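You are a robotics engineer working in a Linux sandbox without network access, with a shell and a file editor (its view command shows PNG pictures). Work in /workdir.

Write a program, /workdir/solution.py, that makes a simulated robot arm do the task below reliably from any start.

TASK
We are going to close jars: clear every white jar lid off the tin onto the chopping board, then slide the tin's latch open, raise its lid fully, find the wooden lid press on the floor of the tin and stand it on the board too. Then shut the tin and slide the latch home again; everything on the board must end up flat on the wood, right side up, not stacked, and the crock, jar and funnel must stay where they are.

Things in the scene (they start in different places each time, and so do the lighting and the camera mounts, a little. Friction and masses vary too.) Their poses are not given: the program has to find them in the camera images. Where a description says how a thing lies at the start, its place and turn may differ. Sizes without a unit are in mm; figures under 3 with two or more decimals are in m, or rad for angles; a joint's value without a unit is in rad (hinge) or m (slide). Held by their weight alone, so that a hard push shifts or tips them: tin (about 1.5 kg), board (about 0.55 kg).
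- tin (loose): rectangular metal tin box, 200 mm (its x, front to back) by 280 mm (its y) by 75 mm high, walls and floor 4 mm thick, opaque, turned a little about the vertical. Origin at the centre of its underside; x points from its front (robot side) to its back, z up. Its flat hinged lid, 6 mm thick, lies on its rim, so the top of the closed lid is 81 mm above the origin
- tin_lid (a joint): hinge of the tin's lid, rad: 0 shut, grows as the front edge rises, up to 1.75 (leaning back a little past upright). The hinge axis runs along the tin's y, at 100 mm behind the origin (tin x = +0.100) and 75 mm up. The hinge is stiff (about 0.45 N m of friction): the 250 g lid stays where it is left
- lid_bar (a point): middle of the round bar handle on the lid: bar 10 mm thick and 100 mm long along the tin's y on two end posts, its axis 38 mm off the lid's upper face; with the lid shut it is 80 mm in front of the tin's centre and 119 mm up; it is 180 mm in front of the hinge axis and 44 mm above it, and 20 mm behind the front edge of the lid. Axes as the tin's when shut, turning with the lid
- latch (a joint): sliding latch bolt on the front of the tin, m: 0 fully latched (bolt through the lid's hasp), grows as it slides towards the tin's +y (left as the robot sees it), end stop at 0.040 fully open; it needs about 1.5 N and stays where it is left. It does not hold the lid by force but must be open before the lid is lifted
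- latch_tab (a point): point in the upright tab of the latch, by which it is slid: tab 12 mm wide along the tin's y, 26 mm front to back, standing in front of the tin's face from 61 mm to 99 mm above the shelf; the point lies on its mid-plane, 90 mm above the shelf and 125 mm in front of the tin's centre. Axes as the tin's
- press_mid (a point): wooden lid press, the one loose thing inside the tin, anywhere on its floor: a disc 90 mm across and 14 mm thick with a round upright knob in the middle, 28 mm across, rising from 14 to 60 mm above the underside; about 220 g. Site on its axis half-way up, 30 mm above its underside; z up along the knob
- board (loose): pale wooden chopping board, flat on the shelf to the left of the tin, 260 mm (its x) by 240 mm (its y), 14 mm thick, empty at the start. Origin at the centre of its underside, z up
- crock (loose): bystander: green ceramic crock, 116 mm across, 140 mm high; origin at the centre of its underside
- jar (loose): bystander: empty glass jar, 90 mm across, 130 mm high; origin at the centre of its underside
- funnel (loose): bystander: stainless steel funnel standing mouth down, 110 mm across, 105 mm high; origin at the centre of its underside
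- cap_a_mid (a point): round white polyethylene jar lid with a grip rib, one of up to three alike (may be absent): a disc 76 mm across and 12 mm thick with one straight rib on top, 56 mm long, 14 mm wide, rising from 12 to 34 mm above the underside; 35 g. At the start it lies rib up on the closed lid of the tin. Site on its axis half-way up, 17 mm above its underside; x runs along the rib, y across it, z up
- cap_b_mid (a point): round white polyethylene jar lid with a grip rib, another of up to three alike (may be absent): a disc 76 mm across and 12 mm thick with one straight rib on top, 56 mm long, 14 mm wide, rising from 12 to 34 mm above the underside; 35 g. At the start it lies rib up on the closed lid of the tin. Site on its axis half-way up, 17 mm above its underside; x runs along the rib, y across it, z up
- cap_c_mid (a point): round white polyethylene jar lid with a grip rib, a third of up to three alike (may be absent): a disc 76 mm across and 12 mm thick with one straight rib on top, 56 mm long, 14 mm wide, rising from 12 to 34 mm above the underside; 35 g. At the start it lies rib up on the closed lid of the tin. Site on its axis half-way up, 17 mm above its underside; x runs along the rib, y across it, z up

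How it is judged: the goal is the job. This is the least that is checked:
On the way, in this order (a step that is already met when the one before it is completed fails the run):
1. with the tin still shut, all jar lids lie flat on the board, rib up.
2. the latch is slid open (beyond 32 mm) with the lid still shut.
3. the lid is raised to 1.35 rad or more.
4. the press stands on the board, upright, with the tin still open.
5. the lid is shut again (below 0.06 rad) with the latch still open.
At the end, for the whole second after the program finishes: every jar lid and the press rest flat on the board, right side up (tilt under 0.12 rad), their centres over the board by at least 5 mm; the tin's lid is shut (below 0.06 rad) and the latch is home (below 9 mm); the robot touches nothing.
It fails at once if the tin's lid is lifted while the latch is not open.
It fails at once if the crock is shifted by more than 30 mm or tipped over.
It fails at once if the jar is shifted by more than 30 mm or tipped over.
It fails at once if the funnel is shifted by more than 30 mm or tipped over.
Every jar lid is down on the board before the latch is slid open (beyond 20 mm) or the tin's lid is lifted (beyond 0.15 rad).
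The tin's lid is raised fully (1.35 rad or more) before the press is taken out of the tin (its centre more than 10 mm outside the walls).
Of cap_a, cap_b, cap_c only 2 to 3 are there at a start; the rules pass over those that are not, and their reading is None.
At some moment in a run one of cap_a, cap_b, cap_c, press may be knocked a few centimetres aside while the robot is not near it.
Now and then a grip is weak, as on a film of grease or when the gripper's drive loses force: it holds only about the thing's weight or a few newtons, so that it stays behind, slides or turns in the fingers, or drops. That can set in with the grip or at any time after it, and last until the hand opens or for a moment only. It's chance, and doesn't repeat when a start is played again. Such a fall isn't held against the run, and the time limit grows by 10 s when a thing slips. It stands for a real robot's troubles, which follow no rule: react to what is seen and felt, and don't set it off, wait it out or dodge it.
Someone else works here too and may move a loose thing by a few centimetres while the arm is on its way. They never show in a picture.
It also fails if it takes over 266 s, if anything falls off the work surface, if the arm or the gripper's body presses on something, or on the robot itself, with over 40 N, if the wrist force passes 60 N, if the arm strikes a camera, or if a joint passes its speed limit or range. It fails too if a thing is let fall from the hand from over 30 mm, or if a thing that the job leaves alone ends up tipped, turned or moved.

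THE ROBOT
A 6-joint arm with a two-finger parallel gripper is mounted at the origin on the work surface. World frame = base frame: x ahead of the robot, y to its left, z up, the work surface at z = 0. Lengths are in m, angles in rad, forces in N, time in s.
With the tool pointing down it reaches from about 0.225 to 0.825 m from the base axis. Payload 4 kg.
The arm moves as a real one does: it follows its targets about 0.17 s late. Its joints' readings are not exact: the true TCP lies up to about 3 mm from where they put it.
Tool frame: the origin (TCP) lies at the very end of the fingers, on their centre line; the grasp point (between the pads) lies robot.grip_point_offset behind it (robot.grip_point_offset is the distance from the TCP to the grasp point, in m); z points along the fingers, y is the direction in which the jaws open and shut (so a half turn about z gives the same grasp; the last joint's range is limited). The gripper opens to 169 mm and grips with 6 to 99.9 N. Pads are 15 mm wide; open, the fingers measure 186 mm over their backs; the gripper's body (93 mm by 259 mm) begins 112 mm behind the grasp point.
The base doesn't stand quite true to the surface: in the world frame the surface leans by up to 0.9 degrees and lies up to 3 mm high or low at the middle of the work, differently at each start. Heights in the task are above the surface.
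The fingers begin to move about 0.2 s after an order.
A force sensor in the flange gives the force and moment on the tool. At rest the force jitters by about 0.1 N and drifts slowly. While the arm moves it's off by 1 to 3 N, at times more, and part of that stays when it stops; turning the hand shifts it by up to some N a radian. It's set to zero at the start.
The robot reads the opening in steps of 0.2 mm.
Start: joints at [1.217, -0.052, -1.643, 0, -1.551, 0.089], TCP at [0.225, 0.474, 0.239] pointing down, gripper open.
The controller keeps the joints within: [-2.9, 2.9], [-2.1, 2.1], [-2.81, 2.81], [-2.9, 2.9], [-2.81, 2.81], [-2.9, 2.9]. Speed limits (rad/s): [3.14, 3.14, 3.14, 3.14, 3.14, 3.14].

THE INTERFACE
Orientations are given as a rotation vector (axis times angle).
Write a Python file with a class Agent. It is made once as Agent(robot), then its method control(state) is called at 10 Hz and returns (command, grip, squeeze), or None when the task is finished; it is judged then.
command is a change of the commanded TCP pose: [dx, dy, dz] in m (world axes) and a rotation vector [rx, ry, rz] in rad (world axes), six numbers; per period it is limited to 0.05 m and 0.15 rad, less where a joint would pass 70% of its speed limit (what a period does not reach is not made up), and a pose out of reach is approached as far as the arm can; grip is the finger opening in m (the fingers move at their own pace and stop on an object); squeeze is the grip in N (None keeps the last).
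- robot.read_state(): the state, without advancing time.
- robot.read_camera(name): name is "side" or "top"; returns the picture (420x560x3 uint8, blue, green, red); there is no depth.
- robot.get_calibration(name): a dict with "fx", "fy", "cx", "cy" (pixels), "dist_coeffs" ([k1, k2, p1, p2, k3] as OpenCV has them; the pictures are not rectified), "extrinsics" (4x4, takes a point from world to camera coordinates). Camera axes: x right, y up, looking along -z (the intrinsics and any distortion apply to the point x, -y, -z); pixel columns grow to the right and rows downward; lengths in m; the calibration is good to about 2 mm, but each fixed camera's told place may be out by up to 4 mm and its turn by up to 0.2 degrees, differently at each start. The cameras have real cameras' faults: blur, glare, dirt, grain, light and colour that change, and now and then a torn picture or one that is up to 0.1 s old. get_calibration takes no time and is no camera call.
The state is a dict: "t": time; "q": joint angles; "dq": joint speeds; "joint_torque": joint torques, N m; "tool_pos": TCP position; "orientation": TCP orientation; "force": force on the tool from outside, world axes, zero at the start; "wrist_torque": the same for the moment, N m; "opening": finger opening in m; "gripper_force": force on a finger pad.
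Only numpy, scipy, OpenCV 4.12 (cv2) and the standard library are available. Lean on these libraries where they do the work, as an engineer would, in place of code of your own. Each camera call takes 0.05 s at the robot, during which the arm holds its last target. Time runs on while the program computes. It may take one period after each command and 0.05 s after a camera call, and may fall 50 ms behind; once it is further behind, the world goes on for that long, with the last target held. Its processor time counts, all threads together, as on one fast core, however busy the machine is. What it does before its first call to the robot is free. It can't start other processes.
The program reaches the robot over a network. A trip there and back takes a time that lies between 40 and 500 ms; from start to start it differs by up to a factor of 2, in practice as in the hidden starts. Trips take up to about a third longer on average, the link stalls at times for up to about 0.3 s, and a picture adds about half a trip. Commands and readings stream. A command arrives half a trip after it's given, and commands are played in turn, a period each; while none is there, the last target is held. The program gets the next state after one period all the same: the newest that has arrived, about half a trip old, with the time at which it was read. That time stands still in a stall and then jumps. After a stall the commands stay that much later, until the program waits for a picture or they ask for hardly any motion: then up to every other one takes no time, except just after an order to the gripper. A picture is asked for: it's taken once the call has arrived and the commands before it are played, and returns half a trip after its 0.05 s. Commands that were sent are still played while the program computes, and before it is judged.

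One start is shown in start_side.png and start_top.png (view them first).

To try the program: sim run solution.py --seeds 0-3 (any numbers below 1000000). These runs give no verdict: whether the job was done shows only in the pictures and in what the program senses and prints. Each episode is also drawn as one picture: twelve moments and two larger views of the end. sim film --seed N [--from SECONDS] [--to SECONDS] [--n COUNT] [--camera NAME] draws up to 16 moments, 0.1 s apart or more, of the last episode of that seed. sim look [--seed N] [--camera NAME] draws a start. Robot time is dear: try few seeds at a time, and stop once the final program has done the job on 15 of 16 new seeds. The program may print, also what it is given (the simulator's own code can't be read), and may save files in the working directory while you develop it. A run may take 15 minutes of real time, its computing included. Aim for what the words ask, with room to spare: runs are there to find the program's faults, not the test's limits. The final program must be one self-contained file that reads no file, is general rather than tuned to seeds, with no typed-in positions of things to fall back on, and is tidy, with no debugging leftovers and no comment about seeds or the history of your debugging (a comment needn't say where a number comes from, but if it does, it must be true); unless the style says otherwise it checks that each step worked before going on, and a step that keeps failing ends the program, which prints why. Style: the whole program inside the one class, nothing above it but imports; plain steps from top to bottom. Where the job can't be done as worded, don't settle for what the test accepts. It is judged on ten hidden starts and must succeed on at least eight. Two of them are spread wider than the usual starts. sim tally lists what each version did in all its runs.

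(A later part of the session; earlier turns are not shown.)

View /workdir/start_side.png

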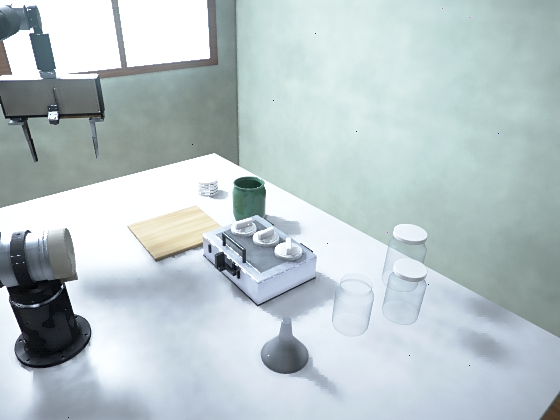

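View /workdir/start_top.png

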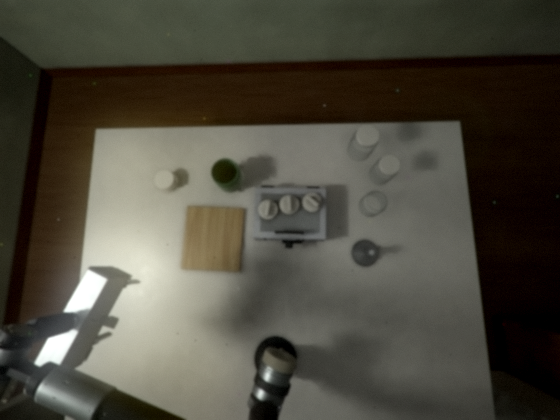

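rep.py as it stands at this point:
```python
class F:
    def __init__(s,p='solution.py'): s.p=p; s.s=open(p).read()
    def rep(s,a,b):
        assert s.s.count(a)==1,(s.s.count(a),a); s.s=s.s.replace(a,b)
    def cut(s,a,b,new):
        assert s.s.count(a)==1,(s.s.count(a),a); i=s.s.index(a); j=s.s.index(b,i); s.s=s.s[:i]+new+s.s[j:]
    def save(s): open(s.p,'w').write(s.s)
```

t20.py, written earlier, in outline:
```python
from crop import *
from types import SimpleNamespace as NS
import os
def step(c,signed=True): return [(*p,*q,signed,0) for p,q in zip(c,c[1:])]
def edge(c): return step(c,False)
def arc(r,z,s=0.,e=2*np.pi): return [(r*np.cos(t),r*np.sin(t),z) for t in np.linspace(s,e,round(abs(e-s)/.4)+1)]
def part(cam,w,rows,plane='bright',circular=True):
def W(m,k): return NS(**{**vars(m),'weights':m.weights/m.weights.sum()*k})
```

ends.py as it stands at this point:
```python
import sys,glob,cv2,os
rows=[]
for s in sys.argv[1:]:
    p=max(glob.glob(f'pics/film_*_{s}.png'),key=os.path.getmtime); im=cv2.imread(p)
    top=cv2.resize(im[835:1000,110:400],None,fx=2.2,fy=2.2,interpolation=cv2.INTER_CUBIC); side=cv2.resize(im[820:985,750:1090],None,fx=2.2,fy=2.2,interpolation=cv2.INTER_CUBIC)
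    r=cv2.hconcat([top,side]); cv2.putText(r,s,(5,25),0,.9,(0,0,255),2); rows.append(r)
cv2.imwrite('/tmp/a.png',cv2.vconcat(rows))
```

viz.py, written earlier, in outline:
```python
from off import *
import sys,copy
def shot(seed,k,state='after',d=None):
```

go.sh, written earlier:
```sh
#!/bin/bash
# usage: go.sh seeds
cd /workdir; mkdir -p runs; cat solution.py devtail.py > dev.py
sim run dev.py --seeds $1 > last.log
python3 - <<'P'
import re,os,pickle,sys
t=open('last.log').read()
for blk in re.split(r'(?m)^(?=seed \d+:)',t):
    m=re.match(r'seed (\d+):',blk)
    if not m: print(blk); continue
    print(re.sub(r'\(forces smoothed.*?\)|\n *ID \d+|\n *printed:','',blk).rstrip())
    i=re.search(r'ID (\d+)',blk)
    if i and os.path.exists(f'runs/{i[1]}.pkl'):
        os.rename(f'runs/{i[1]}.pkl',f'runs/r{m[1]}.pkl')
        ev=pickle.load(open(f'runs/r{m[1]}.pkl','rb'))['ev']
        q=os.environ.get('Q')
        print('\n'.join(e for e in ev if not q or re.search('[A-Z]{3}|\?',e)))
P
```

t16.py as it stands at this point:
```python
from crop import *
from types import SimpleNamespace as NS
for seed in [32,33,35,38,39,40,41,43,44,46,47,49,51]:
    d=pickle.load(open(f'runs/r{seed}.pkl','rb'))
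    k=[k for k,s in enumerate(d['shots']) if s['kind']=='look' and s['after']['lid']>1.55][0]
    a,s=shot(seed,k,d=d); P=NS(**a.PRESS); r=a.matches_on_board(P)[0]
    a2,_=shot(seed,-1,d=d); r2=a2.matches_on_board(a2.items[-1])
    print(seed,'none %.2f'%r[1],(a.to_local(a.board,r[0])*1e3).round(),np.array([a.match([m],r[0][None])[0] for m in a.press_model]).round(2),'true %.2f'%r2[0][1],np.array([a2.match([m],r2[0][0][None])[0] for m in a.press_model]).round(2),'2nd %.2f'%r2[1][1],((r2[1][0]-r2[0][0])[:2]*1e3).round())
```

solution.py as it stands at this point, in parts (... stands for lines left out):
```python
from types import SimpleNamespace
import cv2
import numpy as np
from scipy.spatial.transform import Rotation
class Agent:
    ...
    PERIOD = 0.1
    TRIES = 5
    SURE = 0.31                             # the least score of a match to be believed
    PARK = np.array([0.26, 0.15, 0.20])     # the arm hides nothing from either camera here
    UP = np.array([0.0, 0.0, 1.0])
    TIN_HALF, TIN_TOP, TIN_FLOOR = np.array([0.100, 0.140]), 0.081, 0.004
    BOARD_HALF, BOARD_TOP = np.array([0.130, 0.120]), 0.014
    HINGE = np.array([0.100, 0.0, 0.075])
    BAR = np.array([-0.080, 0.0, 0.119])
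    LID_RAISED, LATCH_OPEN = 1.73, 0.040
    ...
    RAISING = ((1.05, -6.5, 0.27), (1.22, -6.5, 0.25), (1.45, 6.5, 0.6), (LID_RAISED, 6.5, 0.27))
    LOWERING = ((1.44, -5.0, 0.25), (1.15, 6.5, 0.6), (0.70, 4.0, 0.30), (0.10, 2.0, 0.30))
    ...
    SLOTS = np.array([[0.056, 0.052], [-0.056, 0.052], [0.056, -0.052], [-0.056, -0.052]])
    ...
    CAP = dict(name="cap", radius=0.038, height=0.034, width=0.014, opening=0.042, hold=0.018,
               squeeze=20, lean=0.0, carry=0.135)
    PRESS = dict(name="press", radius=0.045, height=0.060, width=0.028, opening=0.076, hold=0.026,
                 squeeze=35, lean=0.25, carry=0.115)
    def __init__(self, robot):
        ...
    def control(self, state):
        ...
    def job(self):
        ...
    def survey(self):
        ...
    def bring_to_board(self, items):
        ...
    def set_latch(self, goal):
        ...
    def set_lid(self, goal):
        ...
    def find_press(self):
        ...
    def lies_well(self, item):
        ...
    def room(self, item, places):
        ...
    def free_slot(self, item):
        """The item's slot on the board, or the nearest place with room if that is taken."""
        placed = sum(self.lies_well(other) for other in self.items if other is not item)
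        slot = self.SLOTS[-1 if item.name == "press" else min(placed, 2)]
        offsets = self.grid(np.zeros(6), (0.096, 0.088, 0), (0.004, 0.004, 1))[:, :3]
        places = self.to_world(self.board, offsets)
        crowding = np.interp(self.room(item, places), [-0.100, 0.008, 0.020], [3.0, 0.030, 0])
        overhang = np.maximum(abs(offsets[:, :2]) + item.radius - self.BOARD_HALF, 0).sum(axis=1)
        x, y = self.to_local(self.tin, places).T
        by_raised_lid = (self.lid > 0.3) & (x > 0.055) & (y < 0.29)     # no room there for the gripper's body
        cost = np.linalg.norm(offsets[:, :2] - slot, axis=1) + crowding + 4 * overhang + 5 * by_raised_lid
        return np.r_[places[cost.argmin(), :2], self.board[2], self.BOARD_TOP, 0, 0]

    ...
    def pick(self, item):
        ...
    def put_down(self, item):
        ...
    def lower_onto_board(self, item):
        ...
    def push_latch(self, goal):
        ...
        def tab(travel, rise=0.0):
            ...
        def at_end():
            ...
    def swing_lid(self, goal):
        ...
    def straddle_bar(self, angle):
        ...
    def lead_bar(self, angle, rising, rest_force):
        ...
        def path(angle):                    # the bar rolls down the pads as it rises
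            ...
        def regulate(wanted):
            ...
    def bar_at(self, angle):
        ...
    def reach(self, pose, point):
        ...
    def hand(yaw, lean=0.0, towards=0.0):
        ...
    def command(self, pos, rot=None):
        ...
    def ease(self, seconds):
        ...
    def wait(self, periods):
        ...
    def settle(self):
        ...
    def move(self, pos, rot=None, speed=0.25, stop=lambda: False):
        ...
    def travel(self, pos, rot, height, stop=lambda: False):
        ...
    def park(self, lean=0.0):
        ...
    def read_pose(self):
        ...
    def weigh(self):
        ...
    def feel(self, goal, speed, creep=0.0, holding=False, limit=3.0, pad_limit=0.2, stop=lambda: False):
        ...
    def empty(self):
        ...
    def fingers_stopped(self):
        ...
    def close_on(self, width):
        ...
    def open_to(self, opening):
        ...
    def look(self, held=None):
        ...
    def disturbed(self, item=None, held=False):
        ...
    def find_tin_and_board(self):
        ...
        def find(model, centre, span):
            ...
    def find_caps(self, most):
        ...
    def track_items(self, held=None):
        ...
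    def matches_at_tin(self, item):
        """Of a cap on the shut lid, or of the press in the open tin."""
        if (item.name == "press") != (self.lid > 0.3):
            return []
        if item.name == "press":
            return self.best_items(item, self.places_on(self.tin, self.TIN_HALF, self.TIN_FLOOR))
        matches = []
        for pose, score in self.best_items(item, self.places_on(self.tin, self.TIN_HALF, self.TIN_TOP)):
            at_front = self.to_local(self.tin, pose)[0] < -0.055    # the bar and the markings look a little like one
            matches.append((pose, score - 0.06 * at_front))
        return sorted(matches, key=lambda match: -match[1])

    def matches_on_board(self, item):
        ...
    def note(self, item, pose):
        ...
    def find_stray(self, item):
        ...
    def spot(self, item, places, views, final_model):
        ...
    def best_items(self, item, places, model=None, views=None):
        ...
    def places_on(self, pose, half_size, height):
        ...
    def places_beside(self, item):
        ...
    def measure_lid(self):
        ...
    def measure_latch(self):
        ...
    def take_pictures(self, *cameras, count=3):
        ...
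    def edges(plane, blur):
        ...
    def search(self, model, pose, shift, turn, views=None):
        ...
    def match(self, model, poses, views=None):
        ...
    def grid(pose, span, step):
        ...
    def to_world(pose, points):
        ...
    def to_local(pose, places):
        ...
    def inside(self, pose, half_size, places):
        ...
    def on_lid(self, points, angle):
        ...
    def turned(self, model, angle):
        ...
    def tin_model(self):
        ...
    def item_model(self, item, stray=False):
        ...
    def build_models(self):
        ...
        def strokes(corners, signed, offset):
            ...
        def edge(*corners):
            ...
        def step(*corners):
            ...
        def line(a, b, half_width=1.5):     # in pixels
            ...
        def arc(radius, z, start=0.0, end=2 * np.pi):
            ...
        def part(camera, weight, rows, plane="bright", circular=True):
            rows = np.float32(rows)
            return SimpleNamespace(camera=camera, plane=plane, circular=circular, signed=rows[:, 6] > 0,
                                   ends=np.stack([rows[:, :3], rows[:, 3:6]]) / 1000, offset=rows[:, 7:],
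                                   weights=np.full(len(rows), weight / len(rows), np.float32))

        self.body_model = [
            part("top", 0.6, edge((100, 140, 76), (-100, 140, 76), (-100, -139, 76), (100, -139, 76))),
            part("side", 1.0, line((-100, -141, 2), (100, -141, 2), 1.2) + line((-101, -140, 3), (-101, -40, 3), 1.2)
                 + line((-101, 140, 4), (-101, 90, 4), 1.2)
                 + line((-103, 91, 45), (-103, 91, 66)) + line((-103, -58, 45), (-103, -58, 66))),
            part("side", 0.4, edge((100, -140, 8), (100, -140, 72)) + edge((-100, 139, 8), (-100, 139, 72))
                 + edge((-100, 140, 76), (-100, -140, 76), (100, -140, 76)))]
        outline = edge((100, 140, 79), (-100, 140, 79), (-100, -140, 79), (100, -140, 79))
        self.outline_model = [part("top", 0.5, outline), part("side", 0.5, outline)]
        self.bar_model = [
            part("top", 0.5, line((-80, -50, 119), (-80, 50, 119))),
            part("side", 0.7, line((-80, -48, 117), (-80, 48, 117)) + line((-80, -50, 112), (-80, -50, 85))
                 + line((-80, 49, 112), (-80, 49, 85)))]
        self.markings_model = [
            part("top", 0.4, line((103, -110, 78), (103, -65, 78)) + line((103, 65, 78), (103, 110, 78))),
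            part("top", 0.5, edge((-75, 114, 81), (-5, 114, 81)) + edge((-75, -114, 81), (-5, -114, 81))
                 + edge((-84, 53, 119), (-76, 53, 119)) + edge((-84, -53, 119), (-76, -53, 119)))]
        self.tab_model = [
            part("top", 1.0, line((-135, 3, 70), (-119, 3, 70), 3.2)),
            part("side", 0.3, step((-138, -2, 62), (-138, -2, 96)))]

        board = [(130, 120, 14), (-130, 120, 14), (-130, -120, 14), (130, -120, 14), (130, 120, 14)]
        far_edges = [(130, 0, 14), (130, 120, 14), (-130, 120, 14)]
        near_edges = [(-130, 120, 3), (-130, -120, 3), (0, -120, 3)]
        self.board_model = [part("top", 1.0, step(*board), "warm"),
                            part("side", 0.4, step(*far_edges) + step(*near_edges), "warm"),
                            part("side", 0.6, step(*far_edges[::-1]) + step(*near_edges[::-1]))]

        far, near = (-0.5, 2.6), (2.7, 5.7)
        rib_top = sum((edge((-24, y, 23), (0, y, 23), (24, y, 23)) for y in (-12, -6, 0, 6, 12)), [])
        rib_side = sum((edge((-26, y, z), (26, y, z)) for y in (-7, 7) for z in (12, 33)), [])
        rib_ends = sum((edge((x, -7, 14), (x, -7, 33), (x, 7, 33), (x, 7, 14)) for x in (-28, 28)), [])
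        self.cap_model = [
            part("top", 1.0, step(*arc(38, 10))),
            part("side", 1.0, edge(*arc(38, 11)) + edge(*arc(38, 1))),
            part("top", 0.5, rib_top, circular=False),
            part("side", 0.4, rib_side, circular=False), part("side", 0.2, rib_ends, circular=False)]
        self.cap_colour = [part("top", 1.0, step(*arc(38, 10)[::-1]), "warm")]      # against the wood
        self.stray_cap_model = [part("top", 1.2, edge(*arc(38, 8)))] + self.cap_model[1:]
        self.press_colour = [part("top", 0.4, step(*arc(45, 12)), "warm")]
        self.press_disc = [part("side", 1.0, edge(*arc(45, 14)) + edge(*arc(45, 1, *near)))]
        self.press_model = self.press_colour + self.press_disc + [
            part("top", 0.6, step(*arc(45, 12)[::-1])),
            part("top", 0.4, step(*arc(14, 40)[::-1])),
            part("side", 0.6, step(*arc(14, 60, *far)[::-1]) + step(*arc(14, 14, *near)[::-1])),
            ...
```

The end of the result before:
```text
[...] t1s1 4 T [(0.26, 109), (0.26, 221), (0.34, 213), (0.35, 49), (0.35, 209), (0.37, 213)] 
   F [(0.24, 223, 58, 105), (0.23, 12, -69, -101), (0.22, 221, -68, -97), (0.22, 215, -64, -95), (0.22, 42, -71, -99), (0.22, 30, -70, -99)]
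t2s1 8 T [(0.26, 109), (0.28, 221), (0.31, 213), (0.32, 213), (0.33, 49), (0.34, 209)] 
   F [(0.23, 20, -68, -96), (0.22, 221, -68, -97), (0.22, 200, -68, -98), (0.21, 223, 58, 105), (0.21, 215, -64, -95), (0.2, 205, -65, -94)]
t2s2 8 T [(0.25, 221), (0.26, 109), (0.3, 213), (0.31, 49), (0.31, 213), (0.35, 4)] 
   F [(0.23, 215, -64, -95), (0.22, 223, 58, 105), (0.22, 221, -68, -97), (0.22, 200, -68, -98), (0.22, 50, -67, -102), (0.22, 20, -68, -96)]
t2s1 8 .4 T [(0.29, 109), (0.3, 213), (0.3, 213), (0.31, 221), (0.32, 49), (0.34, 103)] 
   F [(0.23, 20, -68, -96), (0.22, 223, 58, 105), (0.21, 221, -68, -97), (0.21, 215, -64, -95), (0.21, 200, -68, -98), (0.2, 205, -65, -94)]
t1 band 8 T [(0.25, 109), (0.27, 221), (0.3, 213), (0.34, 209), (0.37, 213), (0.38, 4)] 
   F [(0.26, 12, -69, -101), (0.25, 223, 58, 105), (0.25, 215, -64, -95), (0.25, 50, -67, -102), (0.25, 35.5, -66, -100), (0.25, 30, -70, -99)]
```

```bash
cd /workdir && python3 - <<'EOF'
from rep import F
f=F()
f.rep('''            at_front = self.to_local(self.tin, pose)[0] < -0.055    # the bar and the markings look a little like one
            matches.append((pose, score - 0.06 * at_front))
''','''            # Where the lid glares, a cap is no brighter than it and shows best by its shaded rim.
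            from_top, from_side = self.match(self.cap_face, pose[None])[0], self.search(self.cap_rim, pose, 0.008, 0)[1]
            at_front = self.to_local(self.tin, pose)[0] < -0.055    # the bar and the markings look a little like one
            matches.append((pose, max(score, 0.48 * from_top + 0.72 * from_side) - 0.06 * at_front))
''')
f.rep('''        self.stray_cap_model =''','''        self.cap_face = [part("top", 0.7, step(*arc(38, 10))), part("top", 0.3, step(*arc(38, 10)), "warm")]
        self.cap_rim = [part("side", 0.55, step(*arc(38, 12, *near)) + step(*arc(42, 0, *near)[::-1])),
                        part("side", 0.3, disc_side), part("side", 0.15, rib_side, circular=False)]
        self.stray_cap_model =''')
f.rep('''            part("side", 1.0, edge(*arc(38, 11)) + edge(*arc(38, 1))),''','''            part("side", 1.0, disc_side),''')
f.rep('''        rib_top = sum(''','''        disc_side = edge(*arc(38, 11)) + edge(*arc(38, 1))
        rib_top = sum(''')
f.save()
EOF
awk 'length>120' solution.py; cat > t22.py <<'EOF'
from t20 import *
T=[];F=[]
for seed,a,n in cases():
    r=a.matches_at_tin(NS(**a.CAP))
    if n: T.append((round(float(r[n-1][1]),2),seed))
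    F.append((round(float(r[n][1]),2),seed))
print(sorted(T)[:8],sorted(F)[::-1][:8])
T=[];F=[]
for seed in [32,33,35,38,39,40,41,42,43,44,45,46,47,49,50,51,52,103]:
    d=pickle.load(open(f'runs/r{seed}.pkl','rb'))
    for k,s in enumerate(d['shots']):
        if s['kind']!='look' or s['after']['lid']>.2: continue
        a,s=shot(seed,k,d=d); n=sum(i.pose[3]==.081 and i.seen and not h for i,h in zip(a.items,s.get('held',[0]*4)))
        r=a.matches_at_tin(NS(**a.CAP))
        if n: T.append((round(float(r[n-1][1]),2),seed,k))
        F.append((round(float(r[n][1]),2),seed,k))
print(sorted(T)[:6],sorted(F)[::-1][:6],len(F))
EOF
python3 t22.py
```

```text
[(0.34, 109), (0.37, 221), (0.38, 213), (0.42, 49), (0.43, 47), (0.45, 209), (0.46, 9), (0.46, 13)] [(0.28, 220), (0.27, 223), (0.27, 47.5), (0.27, 46), (0.27, 28), (0.27, 2), (0.26, 208), (0.26, 202)]
[(0.41, 103, 5), (0.42, 103, 7), (0.43, 52, 3), (0.43, 52, 5), (0.43, 52, 6), (0.43, 52, 8)] [(0.28, 51, 21), (0.28, 47, 17), (0.28, 46, 28), (0.28, 35, 24), (0.27, 51, 23), (0.27, 47, 24)] 131
```

```bash
cd /workdir && md5sum solution.py; sim run solution.py --seeds 109,111-113 | sed 's/(forces smoothed[^)]*)//'; python3 ends.py 109 111 112 113
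```

View /tmp/a.png

```text
01c492f4296ff053fd0ac492a299be2d  solution.py
seed 109: ran (176.68 s, 6.12 s of it while the program computed)
  peaks : {'wrist_N': 12.2, 'joint_speed': 0.45}
  printed:
    Done.
seed 111: ran (159.81 s, 5.11 s of it while the program computed)
  peaks : {'wrist_N': 13.55, 'joint_speed': 0.54}; upsets: ['cap_b knocked at 21.5 s']
  printed:
    Done.
seed 112: ran (182.89 s, 6.2 s of it while the program computed)
  peaks : {'wrist_N': 18.42, 'joint_speed': 0.48}; upsets: ['cap_a knocked at 43.8 s']
  printed:
    Done.
seed 113: ran (157.58 s, 5.04 s of it while the program computed)
  peaks : {'wrist_N': 12.43, 'joint_speed': 0.58}
  printed:
    Done.
seed 109 drawn, picture: /workdir/pics/film_126_109.png
seed 111 drawn, picture: /workdir/pics/film_126_111.png
seed 112 drawn, picture: /workdir/pics/film_126_112.png
seed 113 drawn, picture: /workdir/pics/film_126_113.png
4 run
```

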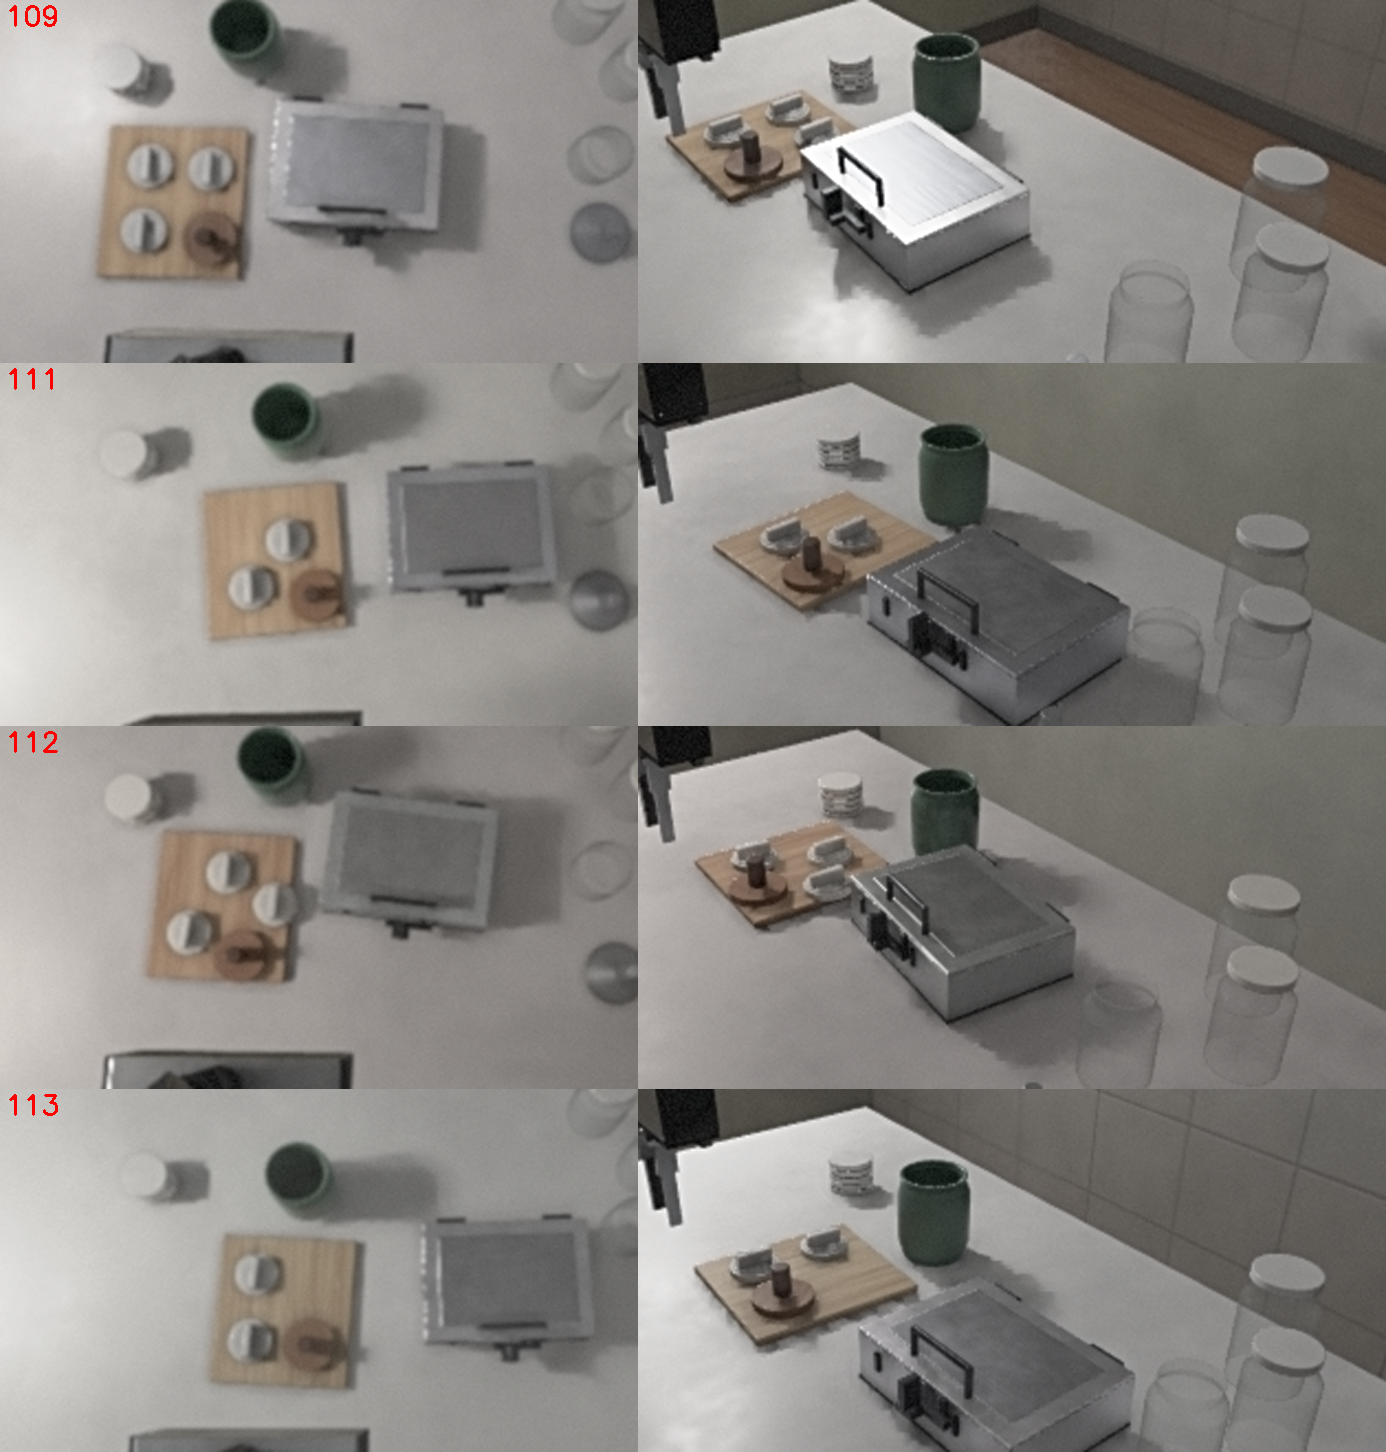

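```bash
cd /workdir && sim run solution.py --seeds 114-117 | sed 's/(forces smoothed[^)]*)//'; python3 ends.py 114 115 116 117
```

View /tmp/a.png

```text
seed 114: ran (196.88 s, 6.9 s of it while the program computed)
  peaks : {'wrist_N': 12.11, 'joint_speed': 0.56}; upsets: ['cap_a knocked at 12.5 s']
  printed:
    Done.
seed 115: ran (167.24 s, 6.16 s of it while the program computed)
  peaks : {'wrist_N': 11.4, 'joint_speed': 0.53}; upsets: ['cap_a knocked at 40.3 s']
  printed:
    Done.
seed 116: ran (175.05 s, 6.04 s of it while the program computed)
  peaks : {'wrist_N': 18.18, 'joint_speed': 0.56}; upsets: ['cap_c knocked at 37.9 s']
  printed:
    Done.
seed 117: ran (247.76 s, 9.18 s of it while the program computed)
  peaks : {'wrist_N': 17.35, 'joint_speed': 0.51}; upsets: ['board was moved 29 mm at 4.6 s', 'cap_a knocked at 46.7 s']
  printed:
    Done.
seed 114 drawn, picture: /workdir/pics/film_130_114.png
seed 115 drawn, picture: /workdir/pics/film_130_115.png
seed 116 drawn, picture: /workdir/pics/film_130_116.png
seed 117 drawn, picture: /workdir/pics/film_130_117.png
4 run
```

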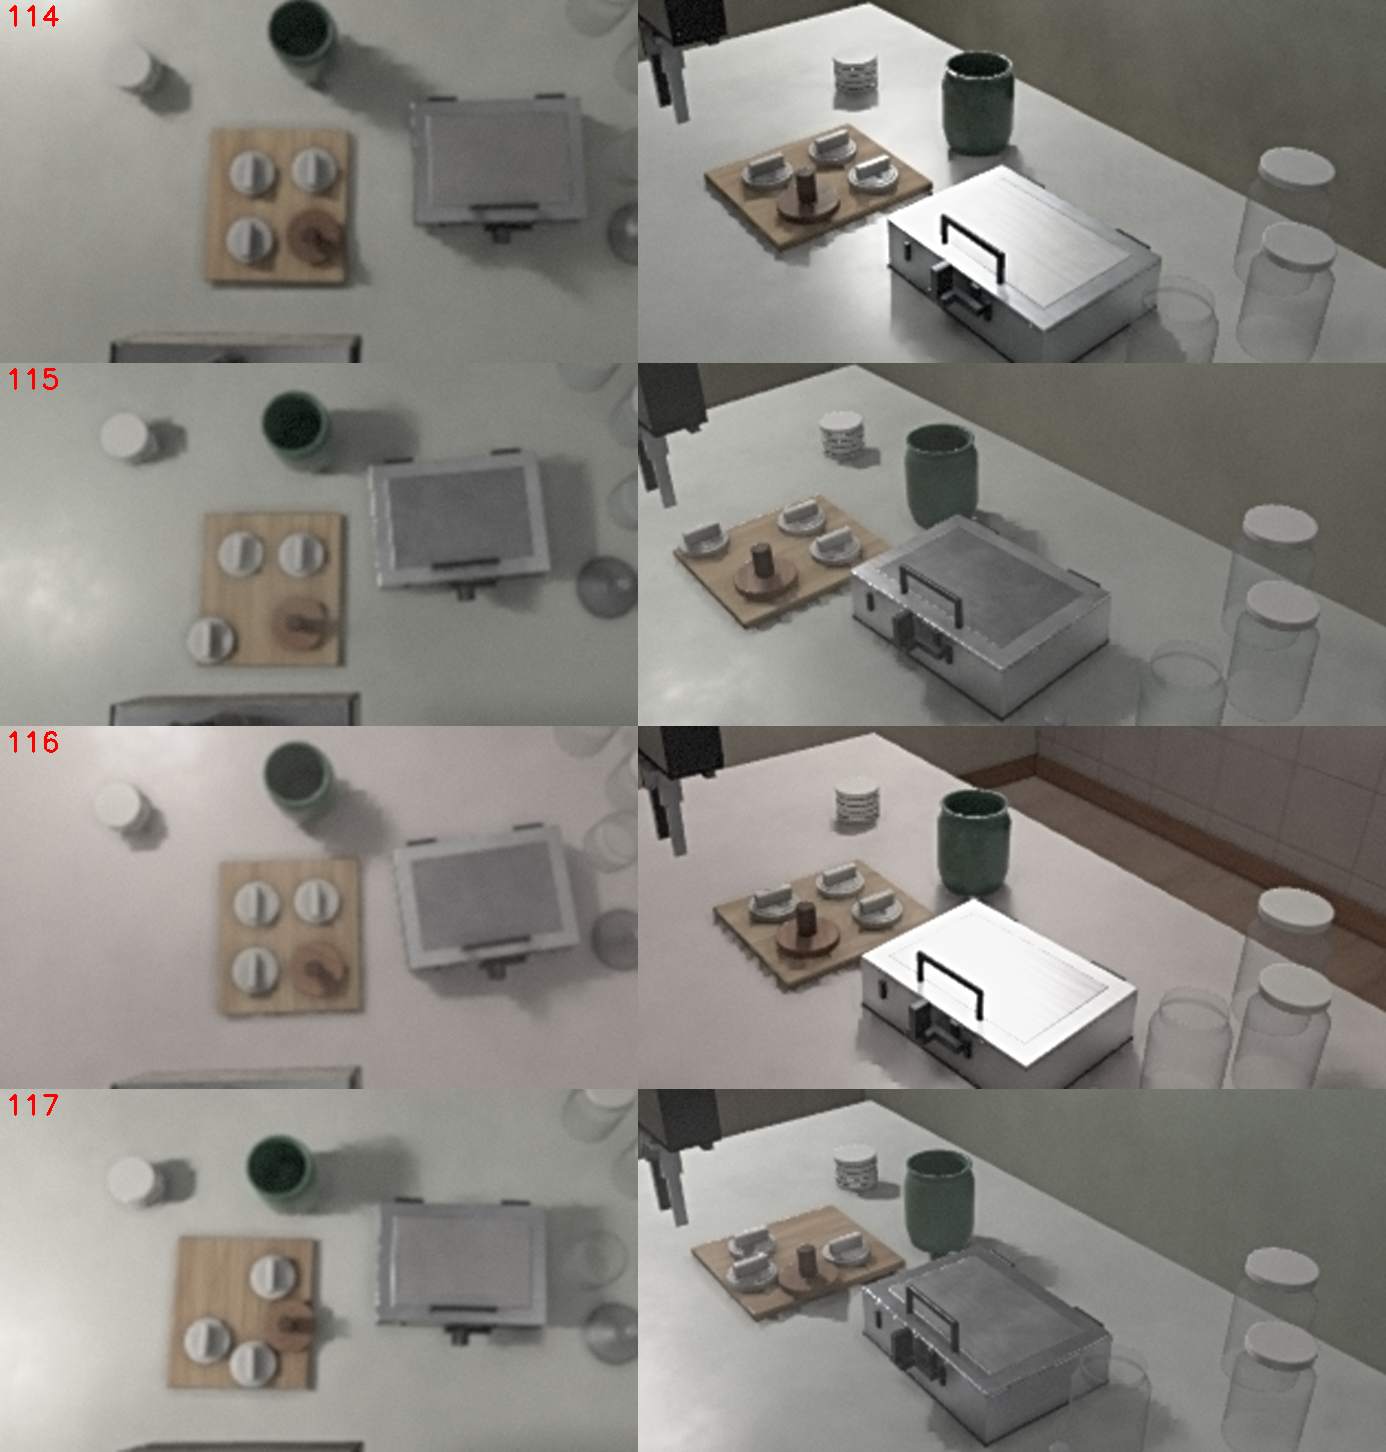

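```bash
cd /workdir && sim film --seed 117 --from 40 --to 145 --n 16 --camera top
```

```bash
cd /workdir && ./go.sh 117
```

```text
picture: /workdir/pics/part_2_117.png
```

```text

seed 117: ran (213.97 s, 8.3 s of it while the program computed)
  peaks : {'wrist_N': 16.62, 'joint_speed': 0.51}; upsets: ['board was moved 29 mm at 4.6 s', 'cap_a knocked at 47.9 s']
    Done.
seed 117 drawn, picture: /workdir/pics/film_131_117.png
1 run
2.1 survey 0 tin (550 -112 -2 0) board (460 236 -1 0) lid 0.00 latch -1 c(552 -193 93 81) c(584 -114 -72 81) c(595 -28 60 81)
10.2   grip 14.0 19.7N 
14.0 DISTURBED 2
18.5 look 3 tin (550 -112 -2 0) board (473 262 -1 0) lid 0.00 latch -1 c(552 -194 -87 81) c(584 -114 -72 81) c(595 -28 60 81)
24.1   touch look from goal [-0.4 -0.1 15.9] op 14.0
30.1 look 5 tin (550 -112 -2 0) board (473 261 -2 0) lid 0.00 latch -1 c(552 -193 -87 81) c(584 -114 -72 81) c(525 319 -4 14)
37.1   grip 13.8 18.5N 
45.6   touch put from goal [-1.  -0.4  9.6] op 14.0
51.4 look 8 tin (550 -112 -2 0) board (473 262 -2 0) lid 0.00 latch -0 c(425 333 -5 14) c(584 -114 -73 81) c(538 370 -9 14)
61.1   grip 14.2 19.2N 
64.9 DISTURBED 9
69.0 look 10 tin (550 -112 -2 0) board (473 263 -1 0) lid 0.00 latch -1 c(425 333 -5 14) c(584 -116 -78 81) c(538 370 -9 14)
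75.1   touch look from goal [-0.7 -0.3 10.1] op 14.2
80.5 look 12 tin (550 -112 -2 0) board (473 263 -1 0) lid 0.00 latch -0 c(425 332 -5 14) c(584 -114 -73 81) c(402 247 1 14)
87.0   grip 14.0 19.7N 
94.5   touch put from goal [-0.9 -0.4 14.7] op 14.0
100.3 look 15 tin (550 -112 -2 0) board (473 263 -1 0) lid 0.00 latch -1 c(425 333 -4 14) c(534 215 -1 14) c(401 247 1 14)
110.2   touch latch from goal [ -1.6 -15.3  -0.9] op 44.0
115.6 look 17 tin (550 -112 -3 0) board (473 263 -1 0) lid 0.00 latch 36 c(425 333 -4 14) c(534 215 0 14) c(401 247 1 14)
125.2   touch lid from goal [-12.5   0.9  -2.2] op 40.0
126.9   grip 9.8 6.0N 
131.0   leg tin [-4.  2.  5.] F [-0.2  3.7 -4.9]
132.2   leg tin [ 0. -1. -5.] F [-1.4  4.  -1.9]
135.3   leg tin [-0.  0.  5.] F [-2.4  4.1 10.7]
139.8   bias [-0.7  0.   0. ] shift [ 3.5 -6. ]
144.1 look 19 tin (546 -110 -3 0) board (473 263 -1 0) lid 1.71 latch 36 c(425 333 -4 14) c(533 215 0 14) c(401 247 2 14)
152.1   grip 27.3 35.0N 
159.5   touch put from goal [-0.5  0.9 16.2] op 27.3
165.3 look 22 tin (546 -110 -3 0) board (474 262 -2 0) lid 1.71 latch 35 c(425 333 -5 14) c(533 215 -5 14) c(402 247 1 14) p(526 318 0 14)
174.3   grip 9.8 6.0N 
176.3   leg tin [ 1.  2. 10.] F [ 3.4  3.1 -4.5]
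178.3   leg tin [ 1. -2. -5.] F [3.7 2.6 7.5]
182.5   leg tin [-0.  0.  0.] F [2.  2.  2.5]
189.1   touch lid from goal [ 4.9 -0.9 24. ] op 8.9
191.0   bias [-0.7  0.   0. ] shift [ 3.5 -6. ]
195.9 look 24 tin (547 -110 -2 0) board (474 262 -2 0) lid 0.00 latch 36 c(426 333 -1 14) c(533 214 2 14) c(402 247 1 14) p(526 318 0 14)
207.2   touch latch from goal [-0.9  3.9 -1.3] op 44.0
212.6 look 26 tin (548 -111 -2 0) board (474 262 -2 0) lid 0.00 latch -4 c(425 332 -5 14) c(533 215 -2 14) c(402 247 1 14) p(526 318 0 14)
```

View /workdir/pics/part_2_117.png

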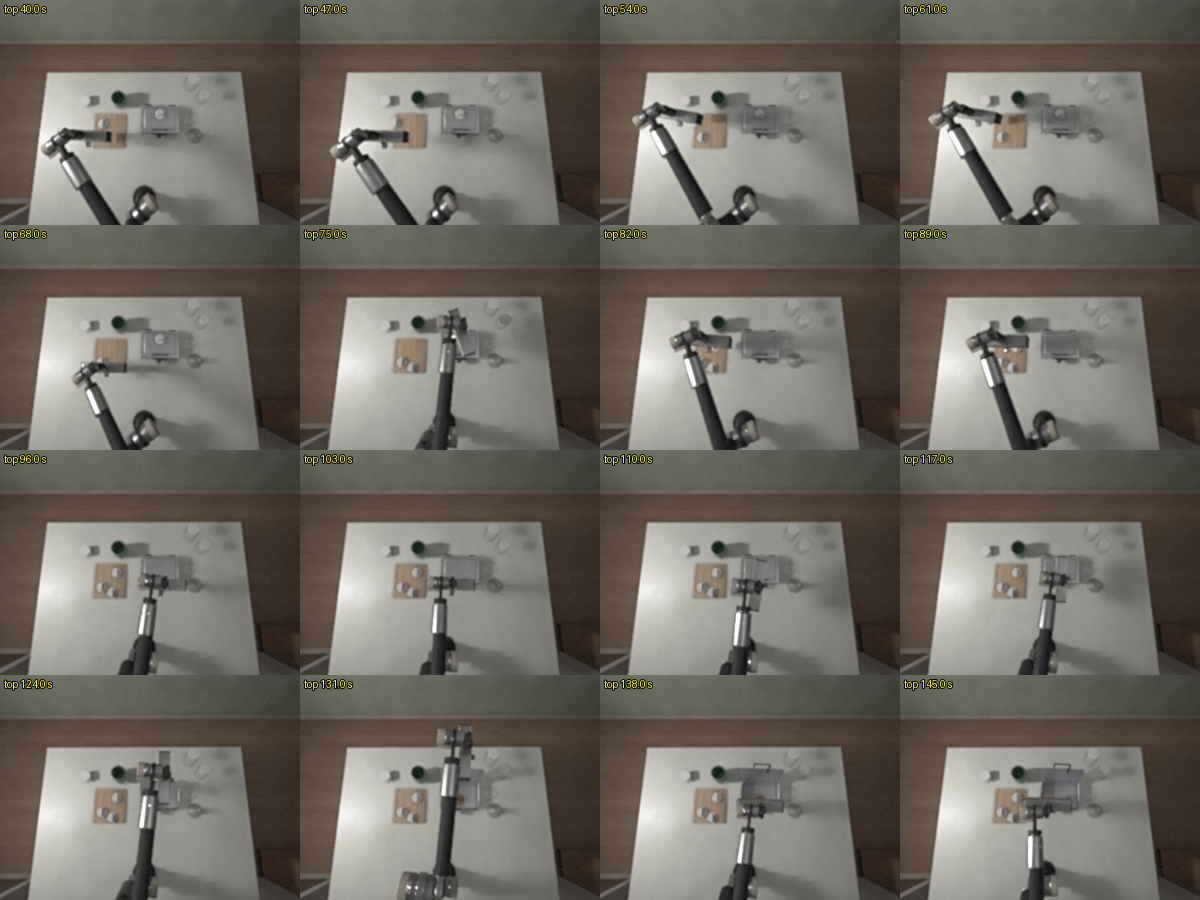

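```bash
cd /workdir && cp solution.py v8.py && python3 - <<'EOF'
from rep import F
f=F()
f.rep('''        """The item's slot on the board, or the nearest place with room if that is taken."""
        placed = sum(self.lies_well(other) for other in self.items if other is not item)
        slot = self.SLOTS[-1 if item.name == "press" else min(placed, 2)]
''','''        """The first free slot on the board, or the nearest place with room if knocked things are in the way."""
        slots = self.SLOTS[::-1] if item.name == "press" else self.SLOTS[:-1]
''')
f.rep('''        crowding = np.interp''','''        off_slot = np.linalg.norm(offsets[:, None, :2] - slots, axis=2) + 0.010 * np.arange(len(slots))
        crowding = np.interp''')
f.rep("cost = np.linalg.norm(offsets[:, :2] - slot, axis=1) + crowding","cost = off_slot.min(axis=1) + crowding")
f.save()
EOF
awk 'length>120' solution.py; cat > t23.py <<'EOF'
from viz import *
from types import SimpleNamespace as NS
a,_=shot(117,0); rng=np.random.default_rng(0); worst=[]
for trial in range(300):
    a.items=[NS(**a.CAP,pose=a.tin+[.03,y,0,.081,0,0],seen=True) for y in(-.085,0,.085)]; P=NS(**a.PRESS,pose=a.tin+[0,0,0,.004,0,0],seen=True); a.lid=0; when=rng.integers(3) if trial else 9
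    for k,it in enumerate(a.items):
        it.pose=a.free_slot(it)
        if k==when:
            v=a.items[rng.integers(k+1)]; t=rng.uniform(0,7); old=v.pose.copy(); v.pose[:2]+=rng.uniform(.04,.085)*np.array([np.cos(t),np.sin(t)])
            if a.room(v,v.pose)<0: v.pose=old
            if not a.lies_well(v): v.pose=a.free_slot(v)
    a.items.append(P); a.lid=1.7; P.pose=a.free_slot(P); L=a.to_local(a.board,P.pose)
    if not trial: print([(a.to_local(a.board,i.pose)*1e3).round() for i in a.items])
    worst.append((a.room(P,P.pose),(a.BOARD_HALF-abs(L)).min()))
print('press gap, edge distance percentiles 0/5/50',(np.percentile(worst,[0,5,50],axis=0)*1e3).round().T)
EOF
python3 t23.py; md5sum solution.py; sim run solution.py --seeds 118-121 | sed 's/(forces smoothed[^)]*)//'; python3 ends.py 118 119 120 121
```

View /tmp/a.png

```text
[array([56., 52.]), array([-56.,  52.]), array([ 56., -52.]), array([-56., -52.])]
press gap, edge distance percentiles 0/5/50 [[ 9. 15. 21.]
 [32. 46. 68.]]
ee0449e6bba0545ecc7f7813b962e2ec  solution.py
seed 118: ran (155.99 s, 5.92 s of it while the program computed)
  peaks : {'wrist_N': 11.83, 'joint_speed': 0.5}; upsets: ['board was moved 15 mm at 11.6 s', 'cap_c knocked at 18.9 s']
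  printed:
    Done.
seed 119: ran (204.21 s, 7.97 s of it while the program computed)
  peaks : {'wrist_N': 15.28, 'joint_speed': 0.53}; upsets: ['board was moved 27 mm at 13.5 s', 'cap_c knocked at 31.2 s']
  printed:
    Done.
seed 120: ran (154.94 s, 5.39 s of it while the program computed)
  peaks : {'wrist_N': 12.49, 'joint_speed': 0.56}
  printed:
    Done.
seed 121: ran (191.07 s, 6.96 s of it while the program computed)
  peaks : {'wrist_N': 12.43, 'joint_speed': 0.54}; upsets: ['board was moved 15 mm at 13.1 s', 'cap_b knocked at 46.9 s']
  printed:
    Done.
seed 118 drawn, picture: /workdir/pics/film_135_118.png
seed 119 drawn, picture: /workdir/pics/film_135_119.png
seed 120 drawn, picture: /workdir/pics/film_135_120.png
seed 121 drawn, picture: /workdir/pics/film_135_121.png
4 run
```

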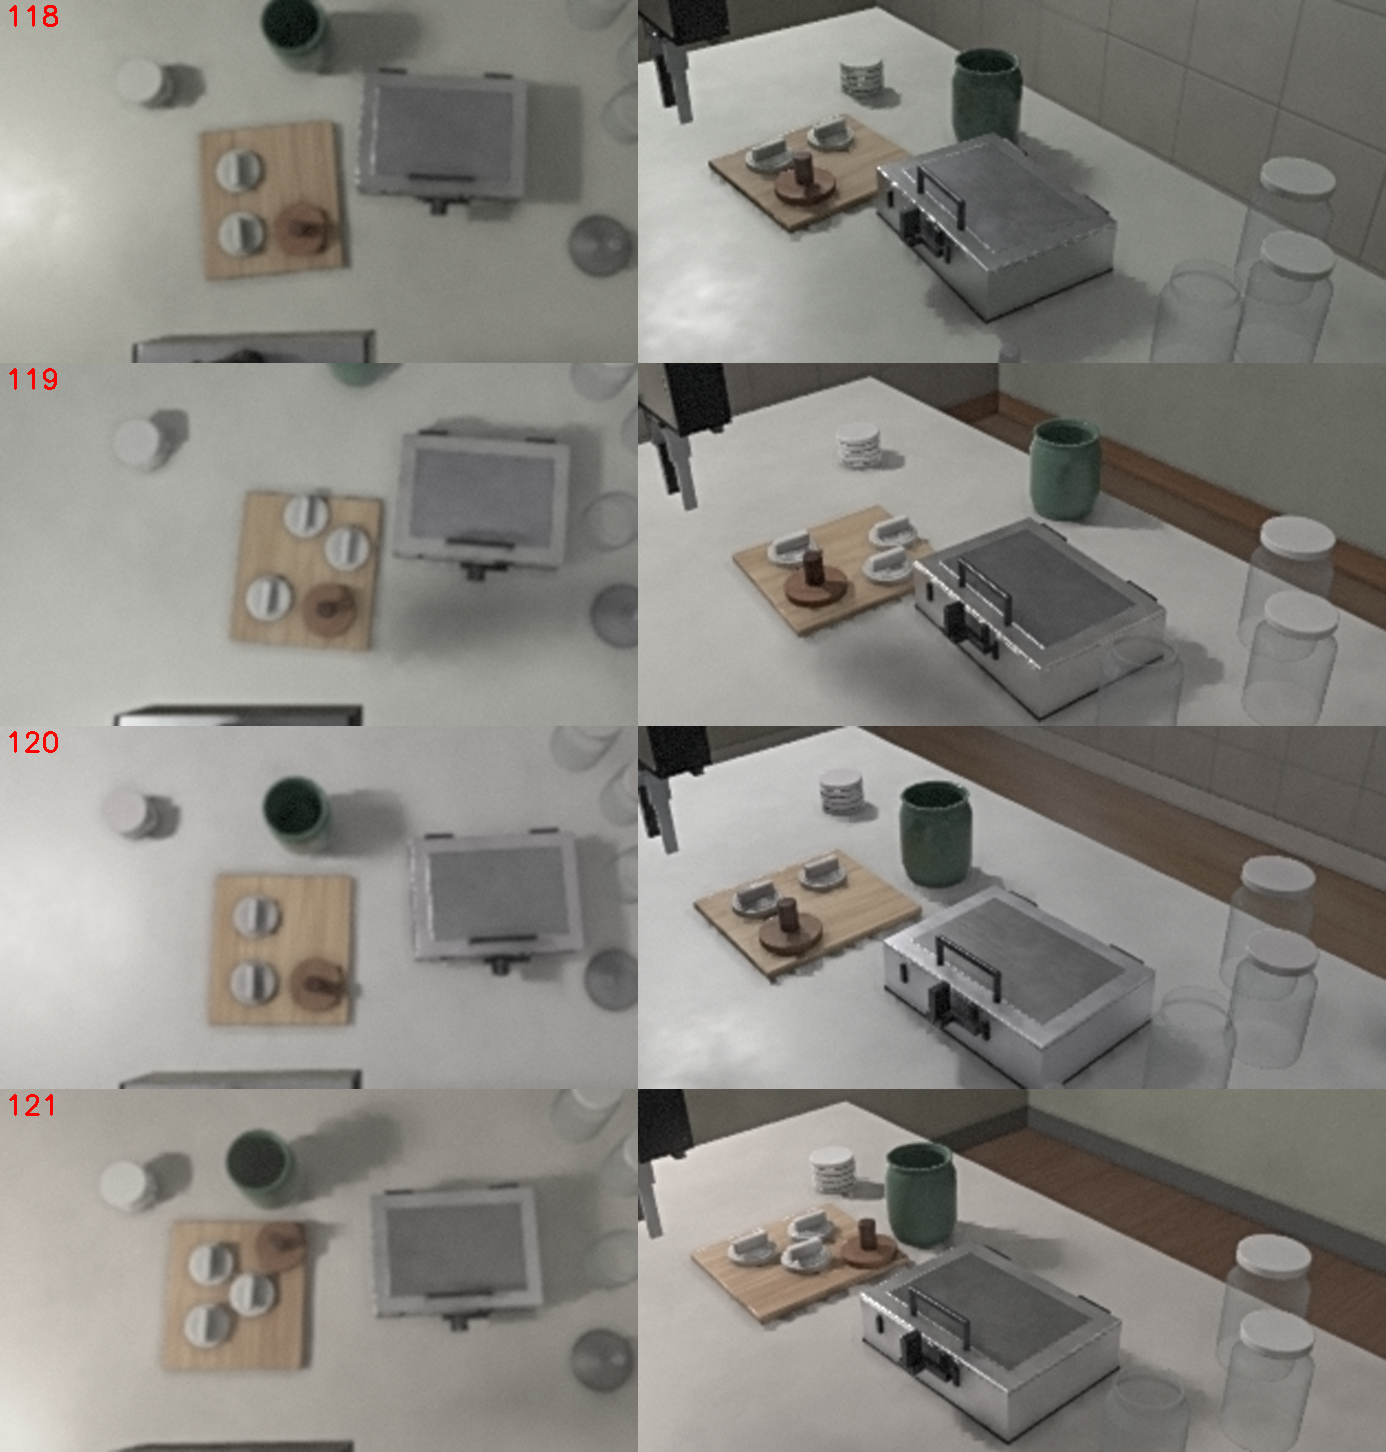

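```bash
cd /workdir && sim run solution.py --seeds 122-125 | sed 's/(forces smoothed[^)]*)//'; python3 ends.py 122 123 124 125
```

View /tmp/a.png

```text
seed 122: ran (184.87 s, 6.81 s of it while the program computed)
  peaks : {'wrist_N': 14.14, 'joint_speed': 0.58}; upsets: ['board was moved 25 mm at 12.3 s', 'press knocked at 30.2 s']
  printed:
    Done.
seed 123: ran (179.17 s, 8.88 s of it while the program computed)
  peaks : {'wrist_N': 13.31, 'joint_speed': 0.49}; upsets: ['board was moved 18 mm at 4.7 s', 'press knocked at 44.7 s']
  printed:
    Stopped: a press could not be put on the board.
seed 124: ran (172.57 s, 6.13 s of it while the program computed)
  peaks : {'wrist_N': 12.36, 'joint_speed': 0.54}; upsets: ['press knocked at 20.5 s']
  printed:
    Done.
seed 125: ran (187.48 s, 6.83 s of it while the program computed)
  peaks : {'wrist_N': 14.51, 'joint_speed': 0.56}; upsets: ['board was moved 32 mm at 12.4 s']
  printed:
    Done.
seed 122 drawn, picture: /workdir/pics/film_139_122.png
seed 123 drawn, picture: /workdir/pics/film_139_123.png
seed 124 drawn, picture: /workdir/pics/film_139_124.png
seed 125 drawn, picture: /workdir/pics/film_139_125.png
4 run
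```

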